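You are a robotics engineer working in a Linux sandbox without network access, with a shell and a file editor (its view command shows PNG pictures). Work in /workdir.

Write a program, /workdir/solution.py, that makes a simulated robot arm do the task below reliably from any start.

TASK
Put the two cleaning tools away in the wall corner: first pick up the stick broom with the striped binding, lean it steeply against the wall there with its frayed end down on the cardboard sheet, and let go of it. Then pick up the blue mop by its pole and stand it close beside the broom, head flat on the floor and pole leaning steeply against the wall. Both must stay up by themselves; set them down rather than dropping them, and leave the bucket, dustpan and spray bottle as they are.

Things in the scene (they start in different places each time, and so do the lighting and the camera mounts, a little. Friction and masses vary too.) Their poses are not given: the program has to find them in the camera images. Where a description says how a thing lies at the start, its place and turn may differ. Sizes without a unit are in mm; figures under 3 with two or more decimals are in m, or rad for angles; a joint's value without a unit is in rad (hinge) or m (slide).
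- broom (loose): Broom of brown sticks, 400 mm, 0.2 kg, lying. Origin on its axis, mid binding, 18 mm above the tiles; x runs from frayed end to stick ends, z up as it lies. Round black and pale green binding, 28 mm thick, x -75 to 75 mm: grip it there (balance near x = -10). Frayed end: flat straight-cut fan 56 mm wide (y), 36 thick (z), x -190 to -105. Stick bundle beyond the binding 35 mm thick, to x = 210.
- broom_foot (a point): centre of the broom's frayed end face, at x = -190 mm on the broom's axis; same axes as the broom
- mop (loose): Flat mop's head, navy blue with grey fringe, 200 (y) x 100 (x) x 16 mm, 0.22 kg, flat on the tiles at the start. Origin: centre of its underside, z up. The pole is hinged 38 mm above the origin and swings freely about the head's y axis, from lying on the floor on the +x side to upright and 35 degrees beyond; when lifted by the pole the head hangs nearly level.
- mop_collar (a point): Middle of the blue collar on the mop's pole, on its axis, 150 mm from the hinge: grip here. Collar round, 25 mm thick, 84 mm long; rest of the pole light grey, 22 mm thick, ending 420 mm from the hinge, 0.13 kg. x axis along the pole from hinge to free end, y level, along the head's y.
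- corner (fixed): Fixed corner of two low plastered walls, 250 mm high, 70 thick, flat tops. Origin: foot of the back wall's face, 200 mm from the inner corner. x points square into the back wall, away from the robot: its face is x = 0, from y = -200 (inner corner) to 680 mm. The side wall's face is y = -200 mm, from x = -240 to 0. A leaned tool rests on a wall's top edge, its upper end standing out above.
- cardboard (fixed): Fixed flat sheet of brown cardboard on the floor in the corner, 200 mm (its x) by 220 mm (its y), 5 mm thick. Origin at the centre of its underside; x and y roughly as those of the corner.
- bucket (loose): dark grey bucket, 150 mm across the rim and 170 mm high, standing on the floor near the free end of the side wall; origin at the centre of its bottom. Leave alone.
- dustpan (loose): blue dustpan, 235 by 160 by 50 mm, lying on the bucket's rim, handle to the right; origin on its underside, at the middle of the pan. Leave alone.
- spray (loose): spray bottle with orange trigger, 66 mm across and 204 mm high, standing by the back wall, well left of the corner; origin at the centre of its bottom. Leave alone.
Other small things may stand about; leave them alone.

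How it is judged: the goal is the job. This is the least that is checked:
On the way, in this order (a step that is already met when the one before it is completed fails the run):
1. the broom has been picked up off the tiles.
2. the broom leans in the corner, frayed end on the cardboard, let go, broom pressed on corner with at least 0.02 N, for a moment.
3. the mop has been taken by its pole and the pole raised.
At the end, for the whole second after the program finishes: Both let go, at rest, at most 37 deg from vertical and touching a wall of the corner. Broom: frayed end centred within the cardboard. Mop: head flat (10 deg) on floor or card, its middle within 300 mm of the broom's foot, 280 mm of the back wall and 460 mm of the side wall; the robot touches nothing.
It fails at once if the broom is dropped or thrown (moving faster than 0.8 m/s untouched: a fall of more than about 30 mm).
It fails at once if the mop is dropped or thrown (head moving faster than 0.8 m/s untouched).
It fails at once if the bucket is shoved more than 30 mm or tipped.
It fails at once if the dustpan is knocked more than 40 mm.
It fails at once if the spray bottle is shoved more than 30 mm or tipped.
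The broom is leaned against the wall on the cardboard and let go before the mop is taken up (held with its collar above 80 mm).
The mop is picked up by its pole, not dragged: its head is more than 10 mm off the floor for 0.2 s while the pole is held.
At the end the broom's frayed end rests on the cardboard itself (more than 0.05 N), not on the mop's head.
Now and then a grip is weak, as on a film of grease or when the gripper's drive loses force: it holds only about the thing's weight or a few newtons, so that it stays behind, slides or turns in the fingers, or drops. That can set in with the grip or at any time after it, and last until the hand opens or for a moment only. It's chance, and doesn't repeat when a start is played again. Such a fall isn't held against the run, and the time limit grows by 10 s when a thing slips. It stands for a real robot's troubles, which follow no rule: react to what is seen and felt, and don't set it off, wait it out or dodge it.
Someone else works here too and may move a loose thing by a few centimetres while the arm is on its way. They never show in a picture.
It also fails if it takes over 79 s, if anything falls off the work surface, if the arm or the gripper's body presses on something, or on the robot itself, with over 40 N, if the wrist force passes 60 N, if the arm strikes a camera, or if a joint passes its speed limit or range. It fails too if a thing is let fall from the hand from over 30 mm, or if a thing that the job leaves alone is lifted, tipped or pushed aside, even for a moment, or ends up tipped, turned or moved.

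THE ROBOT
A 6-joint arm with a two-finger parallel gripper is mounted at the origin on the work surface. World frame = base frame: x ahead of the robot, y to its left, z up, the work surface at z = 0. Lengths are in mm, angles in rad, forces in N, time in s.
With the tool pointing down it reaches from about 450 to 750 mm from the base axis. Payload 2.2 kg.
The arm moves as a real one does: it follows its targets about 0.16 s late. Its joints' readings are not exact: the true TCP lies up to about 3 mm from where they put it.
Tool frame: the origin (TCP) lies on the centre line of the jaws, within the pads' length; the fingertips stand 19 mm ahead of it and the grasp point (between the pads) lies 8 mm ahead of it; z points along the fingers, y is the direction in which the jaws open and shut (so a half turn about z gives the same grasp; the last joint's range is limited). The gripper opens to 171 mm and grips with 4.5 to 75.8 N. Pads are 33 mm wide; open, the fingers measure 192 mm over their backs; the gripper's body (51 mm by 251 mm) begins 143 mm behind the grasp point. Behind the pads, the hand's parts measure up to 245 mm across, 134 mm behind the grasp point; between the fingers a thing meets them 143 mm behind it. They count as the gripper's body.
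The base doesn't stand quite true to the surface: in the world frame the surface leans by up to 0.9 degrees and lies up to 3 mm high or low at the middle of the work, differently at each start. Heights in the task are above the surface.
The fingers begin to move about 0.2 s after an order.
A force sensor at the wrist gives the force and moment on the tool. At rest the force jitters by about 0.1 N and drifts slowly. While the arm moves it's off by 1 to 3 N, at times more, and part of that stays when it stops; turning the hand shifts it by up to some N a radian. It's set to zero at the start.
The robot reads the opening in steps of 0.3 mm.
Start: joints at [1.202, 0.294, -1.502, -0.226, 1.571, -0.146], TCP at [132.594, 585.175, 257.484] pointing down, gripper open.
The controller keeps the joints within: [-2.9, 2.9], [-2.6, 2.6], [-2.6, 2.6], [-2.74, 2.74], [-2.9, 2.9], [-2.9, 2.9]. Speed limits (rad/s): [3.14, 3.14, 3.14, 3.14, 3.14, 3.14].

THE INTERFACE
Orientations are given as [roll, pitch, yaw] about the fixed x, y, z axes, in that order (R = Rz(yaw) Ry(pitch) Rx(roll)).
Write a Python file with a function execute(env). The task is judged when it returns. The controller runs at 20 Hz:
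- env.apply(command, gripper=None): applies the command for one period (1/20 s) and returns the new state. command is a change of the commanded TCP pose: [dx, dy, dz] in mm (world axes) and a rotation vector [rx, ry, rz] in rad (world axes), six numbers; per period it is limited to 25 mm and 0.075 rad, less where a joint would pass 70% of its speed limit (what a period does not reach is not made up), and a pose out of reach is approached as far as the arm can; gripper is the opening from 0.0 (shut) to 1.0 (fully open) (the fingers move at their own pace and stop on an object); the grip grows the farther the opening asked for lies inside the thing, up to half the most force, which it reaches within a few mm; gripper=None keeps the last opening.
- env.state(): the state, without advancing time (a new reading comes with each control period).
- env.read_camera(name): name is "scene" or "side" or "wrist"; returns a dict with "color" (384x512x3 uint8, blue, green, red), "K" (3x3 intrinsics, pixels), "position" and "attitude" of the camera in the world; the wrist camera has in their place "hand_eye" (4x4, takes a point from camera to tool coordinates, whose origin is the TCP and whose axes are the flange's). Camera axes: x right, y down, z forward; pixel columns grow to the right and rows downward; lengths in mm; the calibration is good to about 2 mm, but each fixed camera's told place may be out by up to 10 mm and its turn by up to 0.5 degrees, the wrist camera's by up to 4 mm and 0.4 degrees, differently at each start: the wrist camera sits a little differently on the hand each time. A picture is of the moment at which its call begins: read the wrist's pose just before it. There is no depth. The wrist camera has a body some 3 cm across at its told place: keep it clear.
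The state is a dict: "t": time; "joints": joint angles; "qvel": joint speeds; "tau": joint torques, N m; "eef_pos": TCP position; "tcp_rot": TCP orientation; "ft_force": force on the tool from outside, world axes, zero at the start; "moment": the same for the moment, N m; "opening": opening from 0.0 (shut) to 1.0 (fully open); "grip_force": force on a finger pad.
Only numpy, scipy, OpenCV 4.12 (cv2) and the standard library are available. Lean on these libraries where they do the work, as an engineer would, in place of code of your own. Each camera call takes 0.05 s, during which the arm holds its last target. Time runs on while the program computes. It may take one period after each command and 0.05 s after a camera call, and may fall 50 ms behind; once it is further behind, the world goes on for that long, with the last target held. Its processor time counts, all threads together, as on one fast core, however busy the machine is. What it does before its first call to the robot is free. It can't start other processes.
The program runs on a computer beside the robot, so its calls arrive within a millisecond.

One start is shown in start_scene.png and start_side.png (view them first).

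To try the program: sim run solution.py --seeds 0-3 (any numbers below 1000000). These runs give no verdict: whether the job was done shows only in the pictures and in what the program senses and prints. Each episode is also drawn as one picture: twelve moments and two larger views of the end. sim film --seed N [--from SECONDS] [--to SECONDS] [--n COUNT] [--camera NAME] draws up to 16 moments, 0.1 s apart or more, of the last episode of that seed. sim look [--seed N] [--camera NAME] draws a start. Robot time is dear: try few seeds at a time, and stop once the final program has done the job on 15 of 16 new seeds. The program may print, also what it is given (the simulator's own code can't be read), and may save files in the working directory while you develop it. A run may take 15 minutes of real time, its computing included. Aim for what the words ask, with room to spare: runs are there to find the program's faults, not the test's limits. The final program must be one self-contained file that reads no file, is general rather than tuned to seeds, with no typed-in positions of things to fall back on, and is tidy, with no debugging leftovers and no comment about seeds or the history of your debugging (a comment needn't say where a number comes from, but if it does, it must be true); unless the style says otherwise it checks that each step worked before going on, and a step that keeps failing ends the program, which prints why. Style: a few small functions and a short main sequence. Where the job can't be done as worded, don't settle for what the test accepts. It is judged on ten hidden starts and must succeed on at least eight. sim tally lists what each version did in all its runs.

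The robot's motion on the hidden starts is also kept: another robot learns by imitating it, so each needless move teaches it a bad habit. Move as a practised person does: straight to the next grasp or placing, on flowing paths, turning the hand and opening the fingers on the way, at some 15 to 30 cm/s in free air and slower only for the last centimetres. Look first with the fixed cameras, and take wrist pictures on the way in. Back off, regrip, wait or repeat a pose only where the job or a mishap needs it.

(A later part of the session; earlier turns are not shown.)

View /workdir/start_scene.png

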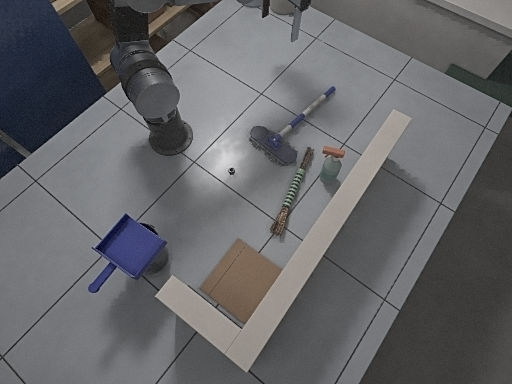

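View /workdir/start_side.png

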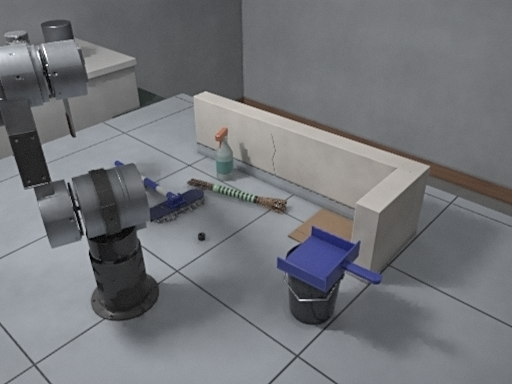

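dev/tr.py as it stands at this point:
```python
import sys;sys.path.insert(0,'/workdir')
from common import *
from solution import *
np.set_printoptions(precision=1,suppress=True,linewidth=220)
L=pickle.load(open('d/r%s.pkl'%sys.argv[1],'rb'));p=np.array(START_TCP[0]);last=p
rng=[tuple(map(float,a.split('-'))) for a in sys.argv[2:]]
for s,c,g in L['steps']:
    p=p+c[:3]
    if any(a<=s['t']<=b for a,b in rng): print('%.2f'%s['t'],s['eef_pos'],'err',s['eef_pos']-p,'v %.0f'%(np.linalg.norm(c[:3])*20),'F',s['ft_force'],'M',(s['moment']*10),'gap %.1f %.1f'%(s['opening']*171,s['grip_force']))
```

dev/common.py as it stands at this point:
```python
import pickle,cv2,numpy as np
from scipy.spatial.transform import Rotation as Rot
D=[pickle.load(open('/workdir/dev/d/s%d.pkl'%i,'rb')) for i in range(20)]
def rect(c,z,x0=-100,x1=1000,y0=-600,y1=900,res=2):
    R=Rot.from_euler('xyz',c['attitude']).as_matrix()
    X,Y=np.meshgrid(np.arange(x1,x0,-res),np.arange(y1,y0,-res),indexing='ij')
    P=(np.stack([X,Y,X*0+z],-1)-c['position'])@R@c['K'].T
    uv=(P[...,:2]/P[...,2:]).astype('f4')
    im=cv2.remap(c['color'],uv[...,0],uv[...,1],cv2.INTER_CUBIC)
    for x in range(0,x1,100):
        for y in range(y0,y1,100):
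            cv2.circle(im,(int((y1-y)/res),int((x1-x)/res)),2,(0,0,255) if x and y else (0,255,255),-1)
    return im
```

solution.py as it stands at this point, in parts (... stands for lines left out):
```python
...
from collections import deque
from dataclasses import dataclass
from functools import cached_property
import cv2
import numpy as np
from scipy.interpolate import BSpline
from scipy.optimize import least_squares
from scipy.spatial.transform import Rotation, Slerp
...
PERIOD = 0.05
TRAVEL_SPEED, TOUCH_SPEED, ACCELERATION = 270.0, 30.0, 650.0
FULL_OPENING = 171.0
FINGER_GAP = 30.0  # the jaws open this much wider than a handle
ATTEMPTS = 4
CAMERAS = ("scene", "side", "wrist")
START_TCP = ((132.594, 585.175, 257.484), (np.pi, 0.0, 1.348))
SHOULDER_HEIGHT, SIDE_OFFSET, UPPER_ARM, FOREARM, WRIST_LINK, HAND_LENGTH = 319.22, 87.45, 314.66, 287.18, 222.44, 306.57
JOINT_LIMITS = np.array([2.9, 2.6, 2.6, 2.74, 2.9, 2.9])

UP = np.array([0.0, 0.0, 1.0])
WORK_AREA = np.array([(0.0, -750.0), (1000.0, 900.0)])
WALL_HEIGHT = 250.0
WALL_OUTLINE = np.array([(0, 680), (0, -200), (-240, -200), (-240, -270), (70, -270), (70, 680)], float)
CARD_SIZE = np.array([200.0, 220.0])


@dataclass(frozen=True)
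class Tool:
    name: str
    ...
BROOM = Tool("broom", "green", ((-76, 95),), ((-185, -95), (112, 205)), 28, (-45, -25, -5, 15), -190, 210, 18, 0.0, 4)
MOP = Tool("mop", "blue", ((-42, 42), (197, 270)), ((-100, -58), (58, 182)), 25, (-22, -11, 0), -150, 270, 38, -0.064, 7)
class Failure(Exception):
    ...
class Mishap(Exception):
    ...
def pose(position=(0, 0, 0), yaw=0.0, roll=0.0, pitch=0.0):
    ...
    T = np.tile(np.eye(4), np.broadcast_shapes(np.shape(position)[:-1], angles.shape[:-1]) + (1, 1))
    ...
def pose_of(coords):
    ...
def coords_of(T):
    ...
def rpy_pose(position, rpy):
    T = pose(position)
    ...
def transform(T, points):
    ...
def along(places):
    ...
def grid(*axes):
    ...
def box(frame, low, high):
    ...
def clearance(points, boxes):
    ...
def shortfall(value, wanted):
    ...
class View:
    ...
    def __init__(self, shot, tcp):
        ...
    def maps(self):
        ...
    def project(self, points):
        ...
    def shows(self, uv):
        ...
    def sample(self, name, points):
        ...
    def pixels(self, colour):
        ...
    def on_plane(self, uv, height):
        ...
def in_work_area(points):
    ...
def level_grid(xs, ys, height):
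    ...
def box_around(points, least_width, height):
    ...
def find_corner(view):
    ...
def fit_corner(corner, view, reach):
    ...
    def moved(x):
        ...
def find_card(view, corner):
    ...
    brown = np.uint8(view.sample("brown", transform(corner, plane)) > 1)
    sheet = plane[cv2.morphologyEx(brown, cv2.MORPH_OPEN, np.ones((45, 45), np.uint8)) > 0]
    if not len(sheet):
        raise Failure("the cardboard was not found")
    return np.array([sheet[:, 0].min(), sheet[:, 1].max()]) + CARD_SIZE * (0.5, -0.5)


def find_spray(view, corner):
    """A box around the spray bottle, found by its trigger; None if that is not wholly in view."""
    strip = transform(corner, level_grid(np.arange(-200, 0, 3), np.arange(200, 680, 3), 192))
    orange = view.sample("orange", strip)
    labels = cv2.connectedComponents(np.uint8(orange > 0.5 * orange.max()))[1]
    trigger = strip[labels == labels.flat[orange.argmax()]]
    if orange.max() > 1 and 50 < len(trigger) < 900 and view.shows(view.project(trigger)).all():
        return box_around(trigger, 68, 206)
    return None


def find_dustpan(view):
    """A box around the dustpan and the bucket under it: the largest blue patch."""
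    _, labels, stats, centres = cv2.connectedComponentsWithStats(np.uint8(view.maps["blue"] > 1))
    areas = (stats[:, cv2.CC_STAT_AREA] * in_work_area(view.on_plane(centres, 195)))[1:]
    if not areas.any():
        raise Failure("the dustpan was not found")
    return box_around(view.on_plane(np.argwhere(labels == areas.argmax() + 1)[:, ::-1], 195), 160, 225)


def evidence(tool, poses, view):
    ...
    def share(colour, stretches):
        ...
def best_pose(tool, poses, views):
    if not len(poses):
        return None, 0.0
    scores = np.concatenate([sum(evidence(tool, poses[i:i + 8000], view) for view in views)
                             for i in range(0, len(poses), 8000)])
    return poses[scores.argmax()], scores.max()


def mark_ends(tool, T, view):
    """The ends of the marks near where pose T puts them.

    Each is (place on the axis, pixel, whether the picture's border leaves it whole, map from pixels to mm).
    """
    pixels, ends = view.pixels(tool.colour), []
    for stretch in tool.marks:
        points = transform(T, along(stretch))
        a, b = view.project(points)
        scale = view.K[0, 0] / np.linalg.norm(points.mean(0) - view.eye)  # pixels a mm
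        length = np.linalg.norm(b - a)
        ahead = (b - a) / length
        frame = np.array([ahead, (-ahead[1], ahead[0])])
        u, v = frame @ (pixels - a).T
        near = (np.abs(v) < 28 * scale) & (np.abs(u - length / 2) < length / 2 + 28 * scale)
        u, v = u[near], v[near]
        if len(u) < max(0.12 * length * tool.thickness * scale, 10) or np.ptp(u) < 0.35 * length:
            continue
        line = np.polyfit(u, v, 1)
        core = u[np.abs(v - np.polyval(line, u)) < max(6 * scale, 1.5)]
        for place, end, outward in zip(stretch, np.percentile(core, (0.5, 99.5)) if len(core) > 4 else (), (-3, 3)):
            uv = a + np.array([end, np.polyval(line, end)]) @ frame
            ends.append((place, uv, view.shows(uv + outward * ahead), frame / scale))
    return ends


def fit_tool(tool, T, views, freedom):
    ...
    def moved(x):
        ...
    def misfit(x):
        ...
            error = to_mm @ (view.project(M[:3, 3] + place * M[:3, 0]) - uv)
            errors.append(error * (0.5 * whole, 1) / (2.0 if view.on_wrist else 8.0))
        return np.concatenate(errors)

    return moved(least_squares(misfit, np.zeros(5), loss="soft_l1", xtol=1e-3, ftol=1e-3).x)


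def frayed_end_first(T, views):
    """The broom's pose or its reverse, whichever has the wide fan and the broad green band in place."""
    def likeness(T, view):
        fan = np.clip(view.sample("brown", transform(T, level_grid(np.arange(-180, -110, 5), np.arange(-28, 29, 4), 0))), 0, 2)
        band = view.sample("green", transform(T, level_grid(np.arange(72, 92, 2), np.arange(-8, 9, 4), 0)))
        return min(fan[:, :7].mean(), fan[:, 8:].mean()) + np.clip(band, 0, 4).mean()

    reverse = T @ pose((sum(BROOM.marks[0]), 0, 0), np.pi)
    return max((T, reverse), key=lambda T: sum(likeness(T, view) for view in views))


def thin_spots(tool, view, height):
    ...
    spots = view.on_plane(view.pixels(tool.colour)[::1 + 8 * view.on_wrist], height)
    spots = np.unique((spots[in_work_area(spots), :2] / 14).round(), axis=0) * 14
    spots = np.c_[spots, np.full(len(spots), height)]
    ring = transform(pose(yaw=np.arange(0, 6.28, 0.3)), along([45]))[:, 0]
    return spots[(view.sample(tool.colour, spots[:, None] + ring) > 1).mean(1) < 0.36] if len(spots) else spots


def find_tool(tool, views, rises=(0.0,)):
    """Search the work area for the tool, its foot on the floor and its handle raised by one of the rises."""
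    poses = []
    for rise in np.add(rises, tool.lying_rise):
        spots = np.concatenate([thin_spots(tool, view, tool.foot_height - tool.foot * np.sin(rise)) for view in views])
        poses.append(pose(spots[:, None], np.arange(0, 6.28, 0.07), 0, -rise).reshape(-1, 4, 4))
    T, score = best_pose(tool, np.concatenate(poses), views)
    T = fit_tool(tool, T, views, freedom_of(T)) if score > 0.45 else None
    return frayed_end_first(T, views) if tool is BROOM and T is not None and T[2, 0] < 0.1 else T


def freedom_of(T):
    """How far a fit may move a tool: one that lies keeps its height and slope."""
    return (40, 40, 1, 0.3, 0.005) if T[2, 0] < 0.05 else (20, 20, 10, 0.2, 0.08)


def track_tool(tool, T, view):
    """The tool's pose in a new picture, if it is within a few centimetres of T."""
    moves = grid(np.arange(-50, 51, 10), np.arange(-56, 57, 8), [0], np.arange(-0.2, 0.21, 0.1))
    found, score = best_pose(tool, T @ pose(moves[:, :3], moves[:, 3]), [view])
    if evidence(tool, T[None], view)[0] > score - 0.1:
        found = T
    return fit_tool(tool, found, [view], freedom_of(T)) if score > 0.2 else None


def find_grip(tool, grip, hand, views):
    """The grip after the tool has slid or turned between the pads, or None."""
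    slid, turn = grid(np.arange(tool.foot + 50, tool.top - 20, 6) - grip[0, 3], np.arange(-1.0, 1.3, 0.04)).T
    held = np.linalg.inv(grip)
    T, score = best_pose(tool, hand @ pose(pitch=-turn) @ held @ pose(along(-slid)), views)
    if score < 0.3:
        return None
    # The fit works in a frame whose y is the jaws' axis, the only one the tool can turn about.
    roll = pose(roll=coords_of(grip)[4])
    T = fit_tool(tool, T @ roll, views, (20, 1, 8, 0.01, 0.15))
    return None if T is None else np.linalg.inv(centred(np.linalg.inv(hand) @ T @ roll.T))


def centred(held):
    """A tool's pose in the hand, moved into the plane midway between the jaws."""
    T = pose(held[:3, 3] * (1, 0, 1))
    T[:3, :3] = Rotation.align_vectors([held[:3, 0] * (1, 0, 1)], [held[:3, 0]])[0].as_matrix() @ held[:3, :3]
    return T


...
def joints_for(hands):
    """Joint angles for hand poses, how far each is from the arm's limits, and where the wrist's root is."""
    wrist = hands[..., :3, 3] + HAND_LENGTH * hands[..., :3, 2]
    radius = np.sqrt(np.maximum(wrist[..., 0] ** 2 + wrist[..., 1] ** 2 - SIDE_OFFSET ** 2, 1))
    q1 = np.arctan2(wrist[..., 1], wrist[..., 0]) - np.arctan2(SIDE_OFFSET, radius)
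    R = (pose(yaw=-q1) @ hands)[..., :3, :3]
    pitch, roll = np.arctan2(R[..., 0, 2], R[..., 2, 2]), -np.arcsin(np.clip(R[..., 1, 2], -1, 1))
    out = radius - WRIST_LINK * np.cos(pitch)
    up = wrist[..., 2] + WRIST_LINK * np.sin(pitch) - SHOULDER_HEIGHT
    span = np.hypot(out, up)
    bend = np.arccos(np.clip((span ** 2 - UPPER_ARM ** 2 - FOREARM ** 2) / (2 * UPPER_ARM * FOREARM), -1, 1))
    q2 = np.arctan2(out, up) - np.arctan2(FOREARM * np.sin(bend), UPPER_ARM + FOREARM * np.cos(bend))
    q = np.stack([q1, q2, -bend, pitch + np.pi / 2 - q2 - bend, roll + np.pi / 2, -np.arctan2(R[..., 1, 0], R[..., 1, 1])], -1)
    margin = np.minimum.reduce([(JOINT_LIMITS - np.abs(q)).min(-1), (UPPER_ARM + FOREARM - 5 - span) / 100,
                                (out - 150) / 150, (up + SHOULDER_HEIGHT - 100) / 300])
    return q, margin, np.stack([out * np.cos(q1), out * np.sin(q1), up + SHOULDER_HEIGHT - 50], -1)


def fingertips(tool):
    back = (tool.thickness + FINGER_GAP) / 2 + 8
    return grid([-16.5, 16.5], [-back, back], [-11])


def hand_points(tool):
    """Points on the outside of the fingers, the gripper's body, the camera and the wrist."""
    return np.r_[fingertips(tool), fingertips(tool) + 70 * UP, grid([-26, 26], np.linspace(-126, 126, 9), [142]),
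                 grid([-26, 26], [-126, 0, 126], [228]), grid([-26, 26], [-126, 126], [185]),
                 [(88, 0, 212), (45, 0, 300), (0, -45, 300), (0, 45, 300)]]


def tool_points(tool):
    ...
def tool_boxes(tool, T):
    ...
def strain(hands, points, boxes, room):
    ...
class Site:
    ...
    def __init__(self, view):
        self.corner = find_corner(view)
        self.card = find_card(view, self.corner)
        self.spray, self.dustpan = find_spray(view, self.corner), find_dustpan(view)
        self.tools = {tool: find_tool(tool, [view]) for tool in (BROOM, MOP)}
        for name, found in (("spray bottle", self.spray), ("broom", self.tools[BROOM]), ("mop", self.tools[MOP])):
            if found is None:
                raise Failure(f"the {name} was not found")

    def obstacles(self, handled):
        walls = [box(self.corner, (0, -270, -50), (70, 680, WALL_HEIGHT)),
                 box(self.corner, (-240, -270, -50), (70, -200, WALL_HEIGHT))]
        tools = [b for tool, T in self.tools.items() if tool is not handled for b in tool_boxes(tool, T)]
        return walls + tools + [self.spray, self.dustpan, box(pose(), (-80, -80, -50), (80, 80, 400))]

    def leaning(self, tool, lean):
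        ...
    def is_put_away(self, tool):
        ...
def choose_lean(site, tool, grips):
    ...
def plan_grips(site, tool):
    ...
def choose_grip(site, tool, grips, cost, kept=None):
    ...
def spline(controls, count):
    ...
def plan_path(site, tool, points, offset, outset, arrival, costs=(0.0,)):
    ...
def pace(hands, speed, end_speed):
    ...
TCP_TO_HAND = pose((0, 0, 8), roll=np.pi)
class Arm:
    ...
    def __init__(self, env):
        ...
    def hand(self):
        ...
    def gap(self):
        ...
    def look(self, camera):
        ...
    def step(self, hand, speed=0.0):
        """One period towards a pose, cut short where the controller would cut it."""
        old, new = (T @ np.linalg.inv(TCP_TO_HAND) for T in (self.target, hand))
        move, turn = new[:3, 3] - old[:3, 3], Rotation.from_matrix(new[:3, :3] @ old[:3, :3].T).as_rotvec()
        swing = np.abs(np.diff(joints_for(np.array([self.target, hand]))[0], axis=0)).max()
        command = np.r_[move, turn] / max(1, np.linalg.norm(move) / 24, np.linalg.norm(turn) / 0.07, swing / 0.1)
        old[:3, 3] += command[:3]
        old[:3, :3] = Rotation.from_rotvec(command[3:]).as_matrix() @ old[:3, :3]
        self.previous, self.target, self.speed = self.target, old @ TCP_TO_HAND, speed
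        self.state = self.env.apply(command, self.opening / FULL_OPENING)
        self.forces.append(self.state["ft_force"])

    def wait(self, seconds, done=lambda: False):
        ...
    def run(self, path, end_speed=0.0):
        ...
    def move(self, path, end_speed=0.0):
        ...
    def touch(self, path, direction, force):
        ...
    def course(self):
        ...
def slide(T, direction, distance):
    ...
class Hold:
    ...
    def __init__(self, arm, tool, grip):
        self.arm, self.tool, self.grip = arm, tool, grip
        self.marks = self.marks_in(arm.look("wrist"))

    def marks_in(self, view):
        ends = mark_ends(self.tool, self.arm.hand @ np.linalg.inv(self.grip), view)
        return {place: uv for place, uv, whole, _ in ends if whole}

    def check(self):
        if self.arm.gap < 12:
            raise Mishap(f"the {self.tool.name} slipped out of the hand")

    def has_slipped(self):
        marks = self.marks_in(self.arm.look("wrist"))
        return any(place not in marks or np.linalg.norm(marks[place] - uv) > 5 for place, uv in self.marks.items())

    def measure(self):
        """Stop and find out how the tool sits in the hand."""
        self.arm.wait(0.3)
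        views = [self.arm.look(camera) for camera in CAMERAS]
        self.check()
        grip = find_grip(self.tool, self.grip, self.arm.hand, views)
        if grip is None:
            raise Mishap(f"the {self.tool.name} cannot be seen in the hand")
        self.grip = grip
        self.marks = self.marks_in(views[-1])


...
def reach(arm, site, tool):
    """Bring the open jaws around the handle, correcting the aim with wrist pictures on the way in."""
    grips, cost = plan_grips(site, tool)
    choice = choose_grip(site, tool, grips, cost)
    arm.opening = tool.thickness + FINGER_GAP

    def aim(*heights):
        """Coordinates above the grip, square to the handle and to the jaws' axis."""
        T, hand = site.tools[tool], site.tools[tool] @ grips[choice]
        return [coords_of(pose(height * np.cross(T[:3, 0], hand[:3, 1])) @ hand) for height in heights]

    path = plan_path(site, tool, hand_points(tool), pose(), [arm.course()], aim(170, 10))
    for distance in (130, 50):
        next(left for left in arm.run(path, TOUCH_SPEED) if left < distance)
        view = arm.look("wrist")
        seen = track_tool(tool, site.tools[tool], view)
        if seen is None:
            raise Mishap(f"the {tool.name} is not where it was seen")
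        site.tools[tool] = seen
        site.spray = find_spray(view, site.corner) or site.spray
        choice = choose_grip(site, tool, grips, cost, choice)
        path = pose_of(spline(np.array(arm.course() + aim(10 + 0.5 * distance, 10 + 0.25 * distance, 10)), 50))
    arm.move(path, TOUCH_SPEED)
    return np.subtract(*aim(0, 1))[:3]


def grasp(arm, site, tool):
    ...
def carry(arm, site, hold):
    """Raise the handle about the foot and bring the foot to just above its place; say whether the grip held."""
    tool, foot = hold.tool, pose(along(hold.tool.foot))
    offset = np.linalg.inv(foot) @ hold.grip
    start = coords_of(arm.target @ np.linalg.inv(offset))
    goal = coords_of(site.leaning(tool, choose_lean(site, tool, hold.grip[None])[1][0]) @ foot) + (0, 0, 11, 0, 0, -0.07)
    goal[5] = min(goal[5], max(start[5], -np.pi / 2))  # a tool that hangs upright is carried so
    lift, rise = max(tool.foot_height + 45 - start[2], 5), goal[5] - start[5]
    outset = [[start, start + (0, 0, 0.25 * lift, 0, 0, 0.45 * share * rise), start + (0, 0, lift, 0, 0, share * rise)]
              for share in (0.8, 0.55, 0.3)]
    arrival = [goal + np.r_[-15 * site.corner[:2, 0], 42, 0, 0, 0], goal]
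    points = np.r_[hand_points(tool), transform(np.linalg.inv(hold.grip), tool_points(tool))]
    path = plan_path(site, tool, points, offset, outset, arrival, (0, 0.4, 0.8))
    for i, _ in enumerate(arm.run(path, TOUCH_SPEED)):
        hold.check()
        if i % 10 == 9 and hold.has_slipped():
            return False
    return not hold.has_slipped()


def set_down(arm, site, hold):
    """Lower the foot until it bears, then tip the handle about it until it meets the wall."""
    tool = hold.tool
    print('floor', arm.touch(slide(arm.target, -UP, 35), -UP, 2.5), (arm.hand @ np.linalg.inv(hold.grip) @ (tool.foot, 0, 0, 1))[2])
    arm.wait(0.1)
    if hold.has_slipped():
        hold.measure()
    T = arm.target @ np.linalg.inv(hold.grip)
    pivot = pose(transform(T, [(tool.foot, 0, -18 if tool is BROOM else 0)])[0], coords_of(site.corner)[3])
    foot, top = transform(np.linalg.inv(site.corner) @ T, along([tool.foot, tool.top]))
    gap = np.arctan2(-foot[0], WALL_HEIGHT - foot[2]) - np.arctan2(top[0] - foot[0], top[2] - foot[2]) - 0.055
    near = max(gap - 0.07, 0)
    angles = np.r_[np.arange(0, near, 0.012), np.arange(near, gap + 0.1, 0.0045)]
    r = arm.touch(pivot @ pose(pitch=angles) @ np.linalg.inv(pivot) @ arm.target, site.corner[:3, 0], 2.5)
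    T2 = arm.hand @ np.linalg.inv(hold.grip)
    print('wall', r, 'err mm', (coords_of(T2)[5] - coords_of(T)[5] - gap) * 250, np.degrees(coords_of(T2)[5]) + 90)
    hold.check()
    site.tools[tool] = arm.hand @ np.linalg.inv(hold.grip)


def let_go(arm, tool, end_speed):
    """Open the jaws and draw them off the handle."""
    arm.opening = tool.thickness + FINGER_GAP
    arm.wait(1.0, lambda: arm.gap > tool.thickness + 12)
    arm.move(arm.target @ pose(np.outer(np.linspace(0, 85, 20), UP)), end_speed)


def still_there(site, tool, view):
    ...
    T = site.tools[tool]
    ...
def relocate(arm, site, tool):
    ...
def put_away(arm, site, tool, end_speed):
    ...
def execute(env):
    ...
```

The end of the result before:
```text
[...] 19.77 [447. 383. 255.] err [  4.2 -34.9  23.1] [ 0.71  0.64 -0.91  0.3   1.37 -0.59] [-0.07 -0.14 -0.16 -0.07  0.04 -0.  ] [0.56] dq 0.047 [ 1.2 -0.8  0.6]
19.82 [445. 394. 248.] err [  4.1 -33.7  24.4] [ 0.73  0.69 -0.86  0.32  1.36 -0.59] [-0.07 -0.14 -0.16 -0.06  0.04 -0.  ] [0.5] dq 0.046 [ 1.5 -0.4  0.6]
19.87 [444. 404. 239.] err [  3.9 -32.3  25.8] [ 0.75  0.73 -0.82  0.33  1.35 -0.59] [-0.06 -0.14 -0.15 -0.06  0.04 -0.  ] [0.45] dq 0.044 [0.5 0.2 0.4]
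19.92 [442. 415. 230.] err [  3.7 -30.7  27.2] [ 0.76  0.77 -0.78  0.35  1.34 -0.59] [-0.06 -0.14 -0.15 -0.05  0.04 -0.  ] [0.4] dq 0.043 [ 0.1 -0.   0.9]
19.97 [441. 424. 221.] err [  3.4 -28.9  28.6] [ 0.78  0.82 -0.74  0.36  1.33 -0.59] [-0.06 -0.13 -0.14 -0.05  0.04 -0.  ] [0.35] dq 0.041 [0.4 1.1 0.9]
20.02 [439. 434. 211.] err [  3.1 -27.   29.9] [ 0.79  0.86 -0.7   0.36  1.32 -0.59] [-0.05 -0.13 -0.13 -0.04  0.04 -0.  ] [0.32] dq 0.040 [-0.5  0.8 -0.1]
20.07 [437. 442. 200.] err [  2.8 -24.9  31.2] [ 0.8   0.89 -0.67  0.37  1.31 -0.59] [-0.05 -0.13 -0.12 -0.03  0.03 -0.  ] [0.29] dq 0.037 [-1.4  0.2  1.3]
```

```bash
cd /workdir/dev; python3 tr.py 1 4.7-6.0 11.3-12; python3 tr.py 0 4.7-5.6;  python3 tr.py 3 4.7-5.6; python3 - <<'E'
import pickle,numpy as np
for k in (0,1,2,3):
  for t,n,r in pickle.load(open('d/r%d.pkl'%k,'rb'))['marks']: print(k,round(t,1),n,{a:b.round(1).tolist() for a,b in r.items()})
E
```

```text
4.74 [461.3  -1.4  27.8] err [ 0.3 -0.   0.3] v 0 F [ 0.1 -0.   0.1] M [ 5.  -2.3 -0.1] gap 38.1 0.0
4.79 [461.4  -1.5  27.9] err [ 0.3 -0.1  0.4] v 0 F [-0.  -0.3  1.1] M [ 4.2 -2.5  0.2] gap 31.8 0.0
4.84 [461.4  -1.5  27.9] err [ 0.4 -0.1  0.4] v 0 F [0.  0.  0.7] M [ 4.8 -2.1 -0.5] gap 27.4 37.9
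4.94 [461.4  -1.5  27.9] err [ 0.4  0.  -1.7] v 42 F [-0.1  0.7  2.3] M [ 4.3 -0.  -1.1] gap 27.4 37.9
4.99 [461.3  -1.5  27.9] err [ 0.4  0.1 -3.8] v 42 F [1.2 0.3 1.2] M [ 4.  -4.4  0.7] gap 27.4 37.9
5.04 [460.4  -1.5  28. ] err [-0.4  0.3 -5.8] v 42 F [ 0.2  0.5 -0.7] M [ 4.  -3.4  0.6] gap 27.4 37.9
5.09 [459.5  -1.5  28.8] err [-1.2  0.7 -9.7] v 94 F [-0.2  0.6 -1.8] M [ 4.  -2.5  0.4] gap 27.4 37.9
5.14 [459.2  -1.4  30.7] err [ -1.3   1.3 -13.7] v 121 F [ 0.5  0.4 -2. ] M [ 4.6 -2.4 -0. ] gap 27.4 37.9
5.19 [459.1  -1.4  34. ] err [ -1.    2.2 -17.8] v 149 F [ 0.4  0.6 -2.3] M [ 5.9 -3.  -0. ] gap 27.4 37.9
5.24 [459.   -1.6  38.7] err [ -0.5   3.3 -22.1] v 181 F [ 0.6  2.  -4. ] M [ 6.2 -3.  -0.1] gap 27.4 37.9
5.29 [458.7  -2.3  44.6] err [ -0.2   4.5 -26.5] v 211 F [-0.3  0.2 -3.1] M [ 5.6 -2.8 -0.1] gap 27.7 22.4
5.34 [458.2  -3.3  51.9] err [  0.2   5.9 -30.7] v 235 F [-0.3  0.3 -3.1] M [ 5.  -2.6 -0. ] gap 27.7 19.3
5.39 [457.5  -4.8  60.6] err [  0.4   7.4 -33.7] v 240 F [-0.8  0.8 -4. ] M [ 4.1 -1.8 -0.1] gap 27.4 19.0
5.49 [459. -11.  82.] err [  1.8   1.2 -12.2] v 0 F [ 0.  -2.4  2.6] M [-1.3 -0.3  0.1] gap 7.4 0.0
5.54 [459.8 -12.7  89.5] err [ 2.7 -0.5 -4.7] v 0 F [ 0.7 -1.3  3.5] M [-0.4 -0.3 -0. ] gap 2.5 0.0
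5.59 [459.6 -13.5  93.2] err [ 2.4 -1.3 -1. ] v 0 F [-0.2 -0.5  1.5] M [-0.4 -0.   0.1] gap 0.8 0.0
5.64 [458.8 -13.5  94.4] err [ 1.6 -1.3  0.2] v 0 F [ 0.  -0.4  0.7] M [-0.3  0.1 -0.1] gap 0.5 0.0
5.69 [457.9 -13.   94.1] err [ 0.7 -0.8 -0.1] v 0 F [-0.4 -0.3 -0. ] M [ 0.2 -0.   0.1] gap 0.5 0.0
5.74 [457.1 -12.5  93.5] err [-0.1 -0.4 -0.7] v 0 F [-0.4  0.2 -0.2] M [ 0.3 -0.  -0.1] gap 0.5 0.0
5.94 [456.9 -11.8  93.4] err [-0.3  0.4 -0.8] v 0 F [-0.2  0.1  0.1] M [ 0.3 -0.2  0. ] gap 0.5 0.0
5.99 [456.9 -11.8  93.6] err [-0.2  0.4 -0.7] v 0 F [-0.6 -0.   0. ] M [ 0.3 -0.2  0.1] gap 0.5 0.0
11.32 [461.   20.3  28.7] err [0.2 0.  0.4] v 0 F [0.1 0.2 0.3] M [ 6.2 -3.1 -0.1] gap 44.2 0.0
11.37 [461.   20.3  28.7] err [0.3 0.  0.3] v 0 F [0.1 0.  0.1] M [ 6.1 -3.1 -0. ] gap 38.1 0.0
11.42 [461.1  20.2  28.7] err [ 0.3 -0.1  0.4] v 0 F [ 0.8 -0.6  0.3] M [ 5.  -3.8  0.4] gap 31.8 0.0
11.47 [461.1  20.2  28.7] err [ 0.4 -0.1  0.4] v 0 F [ 0.3 -0.1  0.4] M [ 5.8 -2.8 -0.1] gap 27.4 37.9
11.57 [461.1  20.2  28.7] err [ 0.4  0.  -1.9] v 46 F [-0.5  0.4  2. ] M [ 5.  -0.3 -1.3] gap 27.4 37.9
11.62 [461.1  20.2  28.7] err [ 0.4  0.1 -4.2] v 46 F [1.  0.6 0.5] M [ 5.3 -5.2  0.9] gap 27.4 37.9
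11.67 [460.2  20.1  28.9] err [-0.4  0.2 -6.3] v 46 F [ 0.2 -0.4 -1.5] M [ 5.5 -4.2  0.6] gap 27.4 37.9
11.72 [459.2  20.1  29.8] err [ -1.2   0.5 -10.4] v 102 F [ 0.2 -0.4 -2.1] M [ 5.7 -3.5  0.4] gap 27.4 37.9
11.77 [458.8  20.2  32. ] err [ -1.3   1.2 -14.8] v 131 F [ 0.3  0.7 -2.3] M [ 6.2 -3.5  0. ] gap 27.4 37.9
11.82 [458.8  20.2  35.6] err [ -0.9   2.1 -19.3] v 163 F [ 0.6  1.1 -2.9] M [ 7.7 -4.1 -0. ] gap 27.4 37.9
11.87 [458.6  20.   40.6] err [ -0.5   3.4 -24. ] v 196 F [-0.2  1.3 -2.6] M [ 8.3 -4.3 -0.1] gap 27.4 37.9
11.92 [458.2  19.3  47. ] err [ -0.    4.6 -28.8] v 228 F [ 0.5  1.7 -2.8] M [ 7.8 -4.  -0.1] gap 27.4 37.9
11.97 [457.7  18.2  54.9] err [  0.4   6.2 -33.3] v 255 F [ 1.4 -0.2 -3.2] M [ 7.  -3.6 -0.1] gap 27.4 37.9
4.70 [473.2 -13.   28. ] err [ 0.2 -0.   0.3] v 0 F [-0.3  0.1 -0.1] M [ 5.6 -0.5 -0. ] gap 38.1 0.0
4.75 [473.3 -13.   27.9] err [ 0.2 -0.   0.3] v 0 F [-0.2 -0.2  0.1] M [ 5.6 -0.5 -0. ] gap 31.8 0.0
4.80 [473.2 -13.   27.9] err [ 0.2 -0.   0.2] v 0 F [-0.6  0.3  0.8] M [ 5.4  0.9 -0.5] gap 27.4 37.9
4.90 [473.2 -13.   27.9] err [ 0.2  0.2 -2.1] v 47 F [-0.5  0.2  0.8] M [ 5.   0.8 -0.7] gap 27.4 37.9
4.95 [473.1 -12.9  27.9] err [ 0.1  0.4 -4.5] v 47 F [ 0.8  0.  -0.7] M [ 3.9 -2.6  0.5] gap 27.4 37.9
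5.00 [472.4 -12.7  28.2] err [-0.5  0.8 -6.5] v 47 F [ 0.2 -0.1 -1.9] M [ 4.2 -1.5  0.6] gap 27.4 37.9
5.05 [472.  -12.7  29.5] err [-0.9  1.  -8.3] v 62 F [-0.1 -0.1 -2.2] M [ 4.2 -1.3  0.5] gap 27.4 37.9
5.10 [471.9 -12.8  31.6] err [ -0.9   1.6 -11.9] v 114 F [-0.7  0.3 -3.1] M [ 4.8 -0.9 -0. ] gap 27.4 37.9
5.15 [471.7 -12.7  34.3] err [ -1.    2.6 -16. ] v 138 F [-1.3  0.4 -3.8] M [ 5.6 -0.9  0.2] gap 27.4 37.9
5.20 [471.4 -13.   38.1] err [ -1.2   3.6 -20.2] v 164 F [ 0.1 -0.1 -4.1] M [ 6.2 -1.  -0. ] gap 27.4 37.9
5.25 [471.  -13.5  43.1] err [ -1.4   5.  -24.6] v 191 F [-0.2 -0.6 -3.2] M [ 6.3 -0.8 -0. ] gap 27.4 37.9
5.30 [470.7 -14.6  49.5] err [ -1.6   6.6 -28.4] v 210 F [ 0.6  0.8 -4.1] M [ 5.7 -0.7 -0.1] gap 27.4 37.9
5.35 [470.5 -16.2  57.3] err [ -1.5   8.  -31. ] v 216 F [ 0.1  1.1 -2.2] M [ 4.6 -0.5 -0.1] gap 27.4 37.9
5.45 [472.  -22.4  76. ] err [  0.2   6.9 -25.5] v 284 F [-0.1 -2.4  0.3] M [-2.3 -1.1 -0.1] gap 27.4 37.9
5.50 [471.8 -23.2  83.4] err [  0.2  11.6 -31.3] v 286 F [ 0.3  1.9 -0.8] M [ 3.2 -2.3  0.2] gap 27.4 37.9
5.55 [468.9 -25.1  89.6] err [ -2.5  16.  -38.1] v 288 F [-0.8  2.9 -2.9] M [ 2.2  0.8 -0. ] gap 27.4 37.9
5.60 [467.4 -29.3  98.5] err [ -4.   17.5 -39.3] v 231 F [-1.5  1.6 -3.6] M [-0.3  1.6  0.1] gap 27.4 37.9
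4.72 [470.8  61.5  29.1] err [0.2 0.1 0.3] v 0 F [-0.4 -0.1 -0.1] M [ 7.9 -2.5  0.1] gap 31.8 0.0
4.77 [470.8  61.4  29.1] err [0.2 0.  0.3] v 0 F [-0.4 -0.   0.5] M [ 7.2 -1.6 -0.1] gap 27.4 38.0
4.87 [470.8  61.4  29.1] err [ 0.3  0.2 -2.3] v 52 F [-1.   0.5  1.7] M [ 6.5  0.  -1.1] gap 27.4 37.9
4.92 [470.8  61.4  29.1] err [ 0.3  0.3 -4.9] v 52 F [ 1.   0.7 -0.7] M [ 8.2 -5.5  1.5] gap 27.4 37.9
4.97 [469.7  61.3  29.3] err [-0.7  0.4 -7.3] v 52 F [-0.1  0.2 -2.9] M [ 9.4 -4.   0.6] gap 27.4 37.9
5.02 [468.8  61.1  30.4] err [-1.5  0.5 -9.5] v 66 F [ 0.1  0.1 -3.7] M [ 9.4 -3.2  0.4] gap 27.4 37.9
5.07 [468.7  61.   32.8] err [ -1.4   1.  -13.3] v 126 F [ 0.8 -0.5 -3.1] M [ 9.6 -3.2 -0.1] gap 27.4 37.9
5.12 [468.9  61.   36.2] err [ -0.9   2.  -17.5] v 151 F [ 1.   0.1 -3.8] M [10.6 -3.8  0.2] gap 27.4 37.9
5.17 [468.8  60.7  40.7] err [ -0.5   3.2 -21.8] v 179 F [ 0.7  0.6 -4.3] M [11.1 -4.   0.2] gap 27.4 37.9
5.22 [468.5  60.   46.5] err [ -0.3   4.5 -26.2] v 209 F [ 0.1 -0.3 -4. ] M [10.5 -3.7  0.1] gap 27.4 37.9
5.27 [468.   58.9  53.7] err [  0.1   6.1 -30.2] v 230 F [ 1.3  0.4 -4.8] M [10.  -3.4  0.2] gap 27.4 37.9
5.32 [467.5  57.2  62.3] err [  0.5   7.7 -32.9] v 237 F [ 1.  -0.1 -3.4] M [ 9.  -3.2  0. ] gap 27.4 37.9
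5.42 [467.9  51.4  82.7] err [  2.3   7.1 -27.2] v 312 F [ 0.6 -1.7  0.2] M [ 1.8 -2.8  0.5] gap 27.4 37.9
5.47 [467.3  50.6  90.8] err [  3.1  11.9 -33.6] v 313 F [ 0.9  3.4 -3.2] M [ 8.2 -3.6  0.3] gap 27.4 37.9
5.52 [464.7  47.8  99. ] err [  1.9  15.5 -39.7] v 315 F [-0.6  2.3 -5.6] M [ 7.  -1.2 -0.2] gap 27.4 37.9
5.57 [463.1  42.9 110. ] err [  1.5  16.6 -40.2] v 260 F [ 0.9  0.9 -3.8] M [ 3.9 -0.7 -0. ] gap 27.4 37.9
0 4.8 broom {95: [254.5, 59.0]}
0 5.3 broom {95: [254.0, 59.0]}
0 5.9 broom {95: [253.8, 58.0]}
0 6.5 broom {95: [251.7, 58.0]}
0 7.0 broom {95: [253.7, 58.0]}
0 7.5 broom {95: [253.8, 59.0]}
0 8.1 broom {95: [253.3, 59.0]}
0 8.2 broom {95: [253.2, 59.0]}
0 9.2 broom {95: [253.6, 59.0]}
0 17.2 mop {-42: [254.0, 245.0], 42: [254.5, 168.0]}
0 17.8 mop {-42: [254.0, 245.0], 42: [254.4, 170.0]}
0 18.3 mop {-42: [253.3, 245.0], 42: [254.3, 170.0]}
0 18.9 mop {-42: [253.5, 245.0], 42: [254.0, 169.0]}
0 19.4 mop {-42: [254.0, 245.0], 42: [253.8, 169.0]}
0 19.9 mop {-42: [254.2, 245.0], 42: [253.4, 169.0]}
0 20.5 mop {-42: [253.4, 244.5], 42: [254.2, 169.0]}
0 20.9 mop {-42: [253.5, 245.0], 42: [254.2, 168.0]}
0 22.1 mop {-42: [253.4, 245.0], 42: [254.6, 167.0]}
1 4.8 broom {95: [250.3, 59.0]}
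1 5.4 broom {-76: [250.2, 255.0], 95: [249.2, 52.0]}
1 11.5 broom {95: [249.6, 95.0]}
1 12.0 broom {95: [248.4, 95.0]}
1 12.6 broom {95: [248.2, 94.0]}
1 13.1 broom {95: [247.9, 94.0]}
1 13.7 broom {95: [248.3, 94.2]}
1 14.1 broom {95: [248.5, 95.0]}
1 15.2 broom {95: [249.1, 94.0]}
1 22.1 mop {-42: [249.5, 245.0], 42: [249.4, 164.0]}
1 22.7 mop {-42: [247.8, 245.0], 42: [250.3, 165.0]}
1 23.2 mop {-42: [249.0, 245.0], 42: [248.3, 164.0]}
1 23.8 mop {-42: [250.2, 245.0], 42: [248.0, 164.0]}
1 24.3 mop {-42: [250.5, 245.0], 42: [248.1, 164.0]}
1 24.9 mop {-42: [249.5, 245.0], 42: [248.7, 164.0]}
1 25.4 mop {-42: [250.5, 245.0], 42: [248.9, 163.6]}
1 25.6 mop {-42: [250.0, 244.0], 42: [249.2, 164.0]}
1 26.6 mop {-42: [249.8, 245.0], 42: [249.5, 163.0]}
2 5.0 broom {-76: [254.6, 253.0], 95: [254.3, 63.0]}
2 10.4 broom {-76: [254.9, 227.0], 95: [252.2, 107.0]}
2 15.6 broom {-76: [253.8, 255.0], 95: [255.2, 111.0]}
2 16.1 broom {-76: [254.2, 255.0], 95: [254.7, 111.0]}
2 16.7 broom {-76: [253.9, 248.0], 95: [253.9, 118.0]}
2 17.0 broom {-76: [253.9, 249.0], 95: [253.9, 117.0]}
2 17.7 broom {-76: [254.1, 250.0], 95: [254.0, 117.3]}
2 18.2 broom {-76: [251.9, 249.0], 95: [253.4, 117.0]}
2 18.8 broom {-76: [250.6, 249.0], 95: [253.6, 116.0]}
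2 19.0 broom {-76: [250.2, 249.0], 95: [253.9, 116.0]}
2 19.7 broom {-76: [250.2, 250.0], 95: [253.8, 116.0]}
2 26.5 mop {-42: [255.2, 234.0], 42: [254.4, 142.0]}
2 27.1 mop {-42: [255.2, 234.0], 42: [254.4, 142.0]}
2 27.6 mop {-42: [255.0, 234.0], 42: [254.8, 142.0]}
2 28.2 mop {-42: [254.0, 234.0], 42: [254.9, 141.6]}
2 28.7 mop {-42: [253.7, 233.0], 42: [254.4, 142.0]}
2 29.3 mop {-42: [253.8, 233.0], 42: [254.3, 142.0]}
2 29.8 mop {-42: [253.6, 232.4], 42: [254.1, 142.0]}
2 30.1 mop {-42: [253.4, 232.0], 42: [254.4, 142.0]}
2 31.2 mop {-42: [253.6, 232.0], 42: [254.4, 141.0]}
3 4.8 broom {95: [252.9, 100.0]}
3 5.3 broom {95: [252.8, 100.0]}
3 5.9 broom {95: [254.0, 99.0]}
3 6.4 broom {95: [253.0, 100.0]}
3 7.0 broom {95: [251.6, 99.4]}
3 7.5 broom {95: [251.9, 99.0]}
3 7.7 broom {95: [252.1, 99.0]}
3 8.6 broom {95: [252.3, 98.0]}
3 14.8 mop {-42: [254.2, 230.0], 42: [253.1, 142.0]}
3 15.4 mop {-42: [254.1, 230.0], 42: [253.3, 142.0]}
3 15.9 mop {-42: [254.9, 230.0], 42: [253.5, 142.0]}
3 16.5 mop {-42: [253.4, 229.7], 42: [254.0, 142.0]}
3 17.0 mop {-42: [253.1, 229.0], 42: [252.7, 142.0]}
3 17.6 mop {-42: [252.9, 229.0], 42: [252.3, 142.0]}
3 17.7 mop {-42: [253.0, 229.0], 42: [252.3, 142.0]}
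3 18.4 mop {-42: [252.8, 229.0], 42: [252.5, 141.0]}
```

```bash
cd /workdir; python3 - <<'E'
s=open('solution.py').read()
def sub(a,b,new):
    global s
    i=s.index(a); j=s.index(b,i) if b else len(s)
    s=s[:i]+new+s[j:]
def rep(a,b):
    global s
    assert a in s,a
    s=s.replace(a,b)
sub('def mark_ends','def frayed_end_first','''def facing(tool, T, places, view):
    """Pixels of the handle's surface at places on its axis, on the side nearest the camera."""
    outward = np.cross(T[:3, 0], np.cross(view.eye - T[:3, 3], T[:3, 0]))
    return view.project(transform(T, along(places)) + outward * tool.thickness / 2 / np.linalg.norm(outward))


def mark_ends(tool, T, view):
    """The ends of the marks near where pose T puts them.

    Each is (place on the axis, pixel, whether the picture's border leaves it whole, map from pixels to mm).
    """
    pixels, ends = view.pixels(tool.colour), []
    for stretch in tool.marks:
        a, b = facing(tool, T, stretch, view)
        scale = view.K[0, 0] / np.linalg.norm(transform(T, along(stretch)).mean(0) - view.eye)  # pixels a mm
        length = np.linalg.norm(b - a)
        ahead = (b - a) / length
        frame = np.array([ahead, (-ahead[1], ahead[0])])
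        u, v = frame @ (pixels - a).T
        near = (np.abs(v) < 28 * scale) & (np.abs(u - length / 2) < length / 2 + 28 * scale)
        u, v = u[near], v[near]
        if len(u) < max(0.12 * length * tool.thickness * scale, 10) or np.ptp(u) < 0.35 * length:
            continue
        line = np.polyfit(u, v, 1)
        core = u[np.abs(v - np.polyval(line, u)) < max(4 * scale, 1.5)]
        for place, end, outward in zip(stretch, np.percentile(core, (0.5, 99.5)) if len(core) > 4 else (), (-3, 3)):
            uv = a + np.array([end, np.polyval(line, end)]) @ frame
            ends.append((place, uv, view.shows(uv + outward * ahead), frame / scale))
    return ends


def fit_tool(tool, views, moved, unknowns):
    """Fit a pose to the marks seen. moved(x) gives the poses it may take, x of about 1 being a likely change."""
    sights = [(view, *end) for view in views for end in mark_ends(tool, moved(np.zeros(unknowns)), view)]

    def misfit(x):
        T = moved(x)
        return np.concatenate([x] + [to_mm @ (facing(tool, T, [place], view)[0] - uv) * (0.5 * whole, 1)
                                     / (2.0 if view.on_wrist else 8.0) for view, place, uv, whole, to_mm in sights])

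    return moved(least_squares(misfit, np.zeros(unknowns), loss="soft_l1", xtol=1e-3, ftol=1e-3).x) if sights else None


def fit_resting(tool, T, views):
    """Fit a tool whose foot is on the floor; one that lies keeps its slope."""
    foot = pose(along(tool.foot))
    start = coords_of(T @ foot)
    freedom = np.diag([30, 30, 0, 0.3, 0, 0.08 * (T[2, 0] > 0.05)])[[0, 1, 3, 5]]
    return fit_tool(tool, views, lambda x: pose_of(start + x @ freedom) @ np.linalg.inv(foot), 4)


''')
sub('def find_tool','def centred','''def find_tool(tool, views, rises=(0.0,)):
    """Search the work area for the tool, its foot on the floor and its handle raised by one of the rises."""
    T, best = None, 0.45
    for rise in np.add(rises, tool.lying_rise):
        spots = np.concatenate([thin_spots(tool, view, tool.foot_height - tool.foot * np.sin(rise)) for view in views])
        found, score = best_pose(tool, pose(spots[:, None], np.arange(0, 6.28, 0.07), 0, -rise).reshape(-1, 4, 4), views)
        if score > best:
            T, best = found, score * (1.15 if rise <= 0 else 1)  # lying is the likeliest
    T = None if T is None else fit_resting(tool, T, views)
    return frayed_end_first(T, views) if tool is BROOM and T is not None and T[2, 0] < 0.05 else T


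def track_tool(tool, T, view):
    """The tool's pose in a new picture, if it is within a few centimetres of T."""
    moves = grid(np.arange(-54, 55, 9), np.arange(-54, 55, 9), [0], np.arange(-0.2, 0.21, 0.1), [0], [0])
    found, score = best_pose(tool, pose_of(coords_of(T) + moves), [view])
    if evidence(tool, T[None], view)[0] > score - 0.1:
        found = T
    return fit_resting(tool, found, [view]) if score > 0.2 else None


def find_grip(tool, grip, hand, views):
    """The grip after the tool has slid or turned between the pads, or None."""
    def slipped(slide, turn, sink=0.0):
        return hand @ pose(pitch=turn) @ np.linalg.inv(grip) @ pose(along(slide) + sink * UP)

    slips = grid(grip[0, 3] - np.arange(tool.foot + 50, tool.top - 20, 6), np.arange(-1.2, 1.0, 0.04))
    scores = sum(evidence(tool, slipped(*slips.T), view) for view in views)
    slide, turn = slips[scores.argmax()]
    T = fit_tool(tool, views, lambda x: slipped(slide + 20 * x[0], turn + 0.15 * x[1], 6 * x[2]), 3)
    return None if T is None or scores.max() < 0.3 else np.linalg.inv(T) @ hand


''')
sub('def find_spray','def find_dustpan','''def find_spray(view, area):
    """A box around the spray bottle, found by its trigger on a level grid; None if it is not wholly in view."""
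    orange = view.sample("orange", area)
    labels = cv2.connectedComponents(np.uint8(orange > 0.5 * orange.max()))[1]
    trigger = area[labels == labels.flat[orange.argmax()]]
    length = max(cv2.minAreaRect(np.float32(trigger[:, :2]))[1])
    if orange.max() > 1 and 50 < length < 100 and view.shows(view.project(trigger)).all():
        return box_around(trigger, 68, 206)
    return None


''')
rep('''        self.spray, self.dustpan = find_spray(view, self.corner), find_dustpan(view)
''','''        strip = level_grid(np.arange(-200, 0, 3), np.arange(200, 680, 3), TRIGGER_HEIGHT)
        self.spray, self.spray_seen_close = find_spray(view, transform(self.corner, strip)), False
        self.dustpan = find_dustpan(view)
''')
rep('WALL_HEIGHT = 250.0\n','WALL_HEIGHT, TRIGGER_HEIGHT = 250.0, 192.0\n')
rep('''    def obstacles(self''','''    def check_spray(self, arm):
        """Take a closer picture of the spray bottle, once, as the wrist camera passes it."""
        frame = np.linalg.inv(self.spray[0])
        x, y, z = np.linalg.inv(arm.hand) @ (*frame[:2, 3], TRIGGER_HEIGHT, 1) @ np.eye(4, 3) - WRIST_CAMERA
        if not self.spray_seen_close and abs(y) < -0.85 * z - 55 and 0.2 * z < x < -0.42 * z - 55:
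            area = level_grid(*(np.arange(-69, 70, 3) + middle for middle in frame[:2, 3]), TRIGGER_HEIGHT)
            self.spray, self.spray_seen_close = find_spray(arm.look("wrist"), area) or self.spray, True

    def obstacles(self''')
rep('''JOINT_LIMITS =''','''WRIST_CAMERA = np.array([68.0, 0.0, 227.0])  # in the hand's frame
JOINT_LIMITS =''')
rep('[(88, 0, 212), (45','[WRIST_CAMERA + (20, 0, -15), (45')
rep('''def fingertips''','''def hand_for(q):
    """The hand pose at given joint angles."""
    pitch = q[1] - q[2] + q[3] - np.pi / 2
    return (pose(yaw=q[0]) @ pose((0, SIDE_OFFSET, SHOULDER_HEIGHT), pitch=q[1]) @ pose(UPPER_ARM * UP, pitch=-q[2])
            @ pose(FOREARM * UP, pitch=q[3] - np.pi / 2) @ pose(along(WRIST_LINK), roll=q[4] - np.pi / 2)
            @ pose(-HAND_LENGTH * UP, -q[5]))


def fingertips''')
rep('''    pitch = q[1] - q[2] + q[3] - np.pi / 2
''','')
rep('(2 * UPPER_ARM * FOREARM), -1, 1))','(2 * UPPER_ARM * FOREARM), -1, 0.99))')
sub('        """One period towards a pose','        self.state = self.env.apply','''        """One period towards a pose, within the limits at which the controller would cut the command short."""
        q, wanted = joints_for(np.array([self.target, hand]))[0]
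        swing = np.clip(wanted, 0.01 - JOINT_LIMITS, JOINT_LIMITS - 0.01) - q
        share = 1 / max(1, np.abs(swing).max() / 0.1)
        for _ in range(2):
            reached = hand_for(q + share * swing)
            old, new = (T @ np.linalg.inv(TCP_TO_HAND) for T in (self.target, reached))
            command = np.r_[new[:3, 3] - old[:3, 3], Rotation.from_matrix(new[:3, :3] @ old[:3, :3].T).as_rotvec()]
            share /= max(1, np.linalg.norm(command[:3]) / 24, np.linalg.norm(command[3:]) / 0.072)
        self.previous, self.target, self.speed = self.target, reached, speed
''')
rep('''        self.marks = self.marks_in(arm.look("wrist"))
''','''        self.marks, self.force = self.marks_in(arm.look("wrist")), arm.state["grip_force"]
''')
rep('''    def has_slipped(self):''','''    def feels_wrong(self):
        """Whether the grip has weakened or the tool has run into something."""
        self.check()
        self.force = max(self.force, self.arm.state["grip_force"])
        return self.arm.state["grip_force"] < 0.7 * self.force or np.linalg.norm(self.arm.state["ft_force"]) > 14

    def has_slipped(self):''')
rep('''        self.grip = grip
        self.marks = self.marks_in(views[-1])''','''        self.grip = grip
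        self.marks, self.force = self.marks_in(views[-1]), self.arm.state["grip_force"]''')
rep('''        self.arm.wait(0.3)
''','''        self.arm.step(self.arm.hand)
        self.arm.wait(0.3)
''')
rep('''        next(left for left in arm.run(path, TOUCH_SPEED) if left < distance)
''','''        for left in arm.run(path, TOUCH_SPEED):
            if left < distance:
                break
            site.check_spray(arm)
''')
rep('''        site.spray = find_spray(view, site.corner) or site.spray
''','')
rep('''        view = arm.look("wrist")
        seen = track_tool(tool, site.tools[tool], view)''','''        seen = track_tool(tool, site.tools[tool], arm.look("wrist"))''')
sub('    for i, _ in enumerate(arm.run(path','def set_down','''    for i, _ in enumerate(arm.run(path, TOUCH_SPEED)):
        if hold.feels_wrong() or i % 22 == 21 and hold.has_slipped():
            return False
    return not hold.has_slipped()


''')
rep('np.linspace(0, 85, 20)','np.linspace(0, 60, 20)')
open('solution.py','w').write(s)
E
cd dev; cat > t5.py <<'E'
import sys;sys.path.insert(0,'/workdir')
from common import *
from solution import *
np.set_printoptions(precision=1,suppress=True,linewidth=220)
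def V(p): return View(p[2],rpy_pose(p[1]['eef_pos'],p[1]['tcp_rot']))
def c(T): x=coords_of(T);return np.r_[x[:3],np.degrees(x[3:])]
for k in (0,1,2,3):
    P=pickle.load(open('d/r%d.pkl'%k,'rb'))['pics'];site=Site(V(P[0]))
    for tool in (BROOM,MOP):
        T=site.tools[tool];print(k,tool.name,c(T));n=0
        for p in P[1:]:
            v=V(p)
            if not v.on_wrist or p[1]['opening']<.3 or np.linalg.norm(p[1]['eef_pos']-T[:3,3])>230: continue
            T=track_tool(tool,T,v)
            print('   %.1f'%p[1]['t'],c(T),[(pl,bool(w),(m@(uv-facing(tool,T,[pl],v)[0])).round(1).tolist()) for pl,uv,w,m in mark_ends(tool,T,v)]);n+=1
            if n==2:break
P=pickle.load(open('d/r2.pkl','rb'))['pics']
for t in (7.4,12.65):
    vs=[V(p) for p in P if t<p[1]['t']<t+.2]
    print(len(vs),c(find_tool(BROOM,vs,np.radians([0, 8, 18, 28, 38, 48, 56, 64, 72, 80]))))
for k in (0,1,2,3):
    P=pickle.load(open('d/r%d.pkl'%k,'rb'))['pics'];site=Site(V(P[0]))
    vs=[V(p) for p in P[-2:]]+[V([p for p in P if p[0]=='wrist'][-1])]
    for tool in (BROOM,MOP):
        import time;t=time.process_time()
        site.tools[tool]=find_tool(tool,vs,np.radians([0, 8, 18, 28, 38, 48, 56, 64, 72, 80]))
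        print(k,tool.name,c(np.linalg.inv(site.corner)@site.tools[tool]@pose(along(tool.foot))),site.is_put_away(tool),time.process_time()-t)
E
OMP_NUM_THREADS=1 python3 t5.py
```

```text
0 broom [466.6  23.8  18.   83.2   0.    0. ]
   2.7 [474.6  12.7  18.   82.3   0.    0. ] [(-76, True, [1.7, -0.5]), (95, True, [-1.1, 0.7])]
   3.1 [475.8  12.2  18.   83.5   0.    0. ] [(-76, True, [-0.4, 0.1]), (95, True, [0.2, -0.1])]
0 mop [357.6 472.6  28.4  76.4   0.    3.7]
   15.1 [366.  452.   28.4  76.1   0.    3.7] [(-42, True, [-0.7, -0.0]), (42, True, [0.7, 0.0])]
   15.6 [367.  448.2  28.4  75.7   0.    3.7] [(-42, True, [-0.6, 0.5]), (42, True, [0.3, -0.2])]
1 broom [479.3  20.   18.   64.3   0.    0. ]
   2.7 [473.3  23.3  18.   65.1   0.    0. ] [(-76, True, [21.7, 0.5]), (95, True, [-3.3, -0.1])]
   3.2 [471.9  21.3  18.   64.5   0.    0. ] [(-76, True, [0.7, -0.1]), (95, True, [-0.4, 0.0])]
1 mop [429.4 488.5  28.4  86.7   0.    3.7]
   20.1 [422.6 492.9  28.4  86.5   0.    3.7] [(-42, True, [-0.1, -0.1]), (42, True, [0.1, 0.0])]
   20.5 [423.5 492.9  28.4  86.3   0.    3.7] [(-42, True, [-0.6, -0.0]), (42, True, [0.4, 0.0])]
2 broom [446.3 -57.7  18.   68.7   0.    0. ]
   2.9 [459.9 -55.2  18.   69.6   0.    0. ] [(-76, True, [7.0, -0.2]), (95, True, [-3.0, 1.3])]
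   3.4 [458.5 -56.3  18.   68.2   0.    0. ] [(-76, True, [3.3, -0.2]), (95, True, [-1.3, 0.1])]
2 mop [486.2 490.9  28.4  59.8   0.    3.7]
   24.3 [491.8 475.4  28.4  58.4   0.    3.7] [(-42, True, [-0.6, 0.4]), (42, True, [0.5, -0.3])]
   24.9 [492.9 473.3  28.4  58.4   0.    3.7] [(-42, True, [-1.3, 0.1]), (42, True, [0.9, -0.0])]
3 broom [487.4  45.7  18.   71.9   0.    0. ]
   2.6 [472.3  67.9  18.   71.4   0.    0. ] [(-76, True, [2.2, -0.1]), (95, True, [-0.9, 0.0])]
   3.1 [472.5  67.3  18.   71.5   0.    0. ] [(-76, True, [1.8, 0.0]), (95, True, [-0.8, -0.0])]
3 mop [432.8 407.4  28.4  53.7   0.    3.7]
   12.7 [433.2 414.8  28.4  53.2   0.    3.7] [(-42, True, [0.8, -0.1]), (42, True, [-0.5, 0.0])]
   13.2 [434.3 415.   28.4  52.7   0.    3.7] [(-42, True, [0.3, -0.1]), (42, True, [-0.2, 0.1])]
3 [462.  -52.5  18.   67.2   0.    0. ]
3 [466.1 -52.   18.   67.7   0.    0. ]
0 broom [-93.  -28.9  18.    3.1   0.  -72.8] True 0.7909775469999998
0 mop [-89.1 170.5  38.   -1.    0.  -68.8] True 1.005931569
1 broom [-101.3  -26.6   18.    -7.3    0.   -70. ] True 1.1862745530000005
1 mop [-91.5 162.8  38.    1.9   0.  -68.7] True 1.470928324
2 broom [-98.7 -29.   18.   -3.1   0.  -71. ] True 0.8717178429999999
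2 mop [-103.2  159.1   38.     0.1    0.   -66.5] True 1.085743313
3 broom [-97.  -41.5  18.   -3.3   0.  -71.1] True 1.2296779530000013
3 mop [-84.7 147.7  38.    1.7   0.  -70.1] True 1.5319981239999994
```

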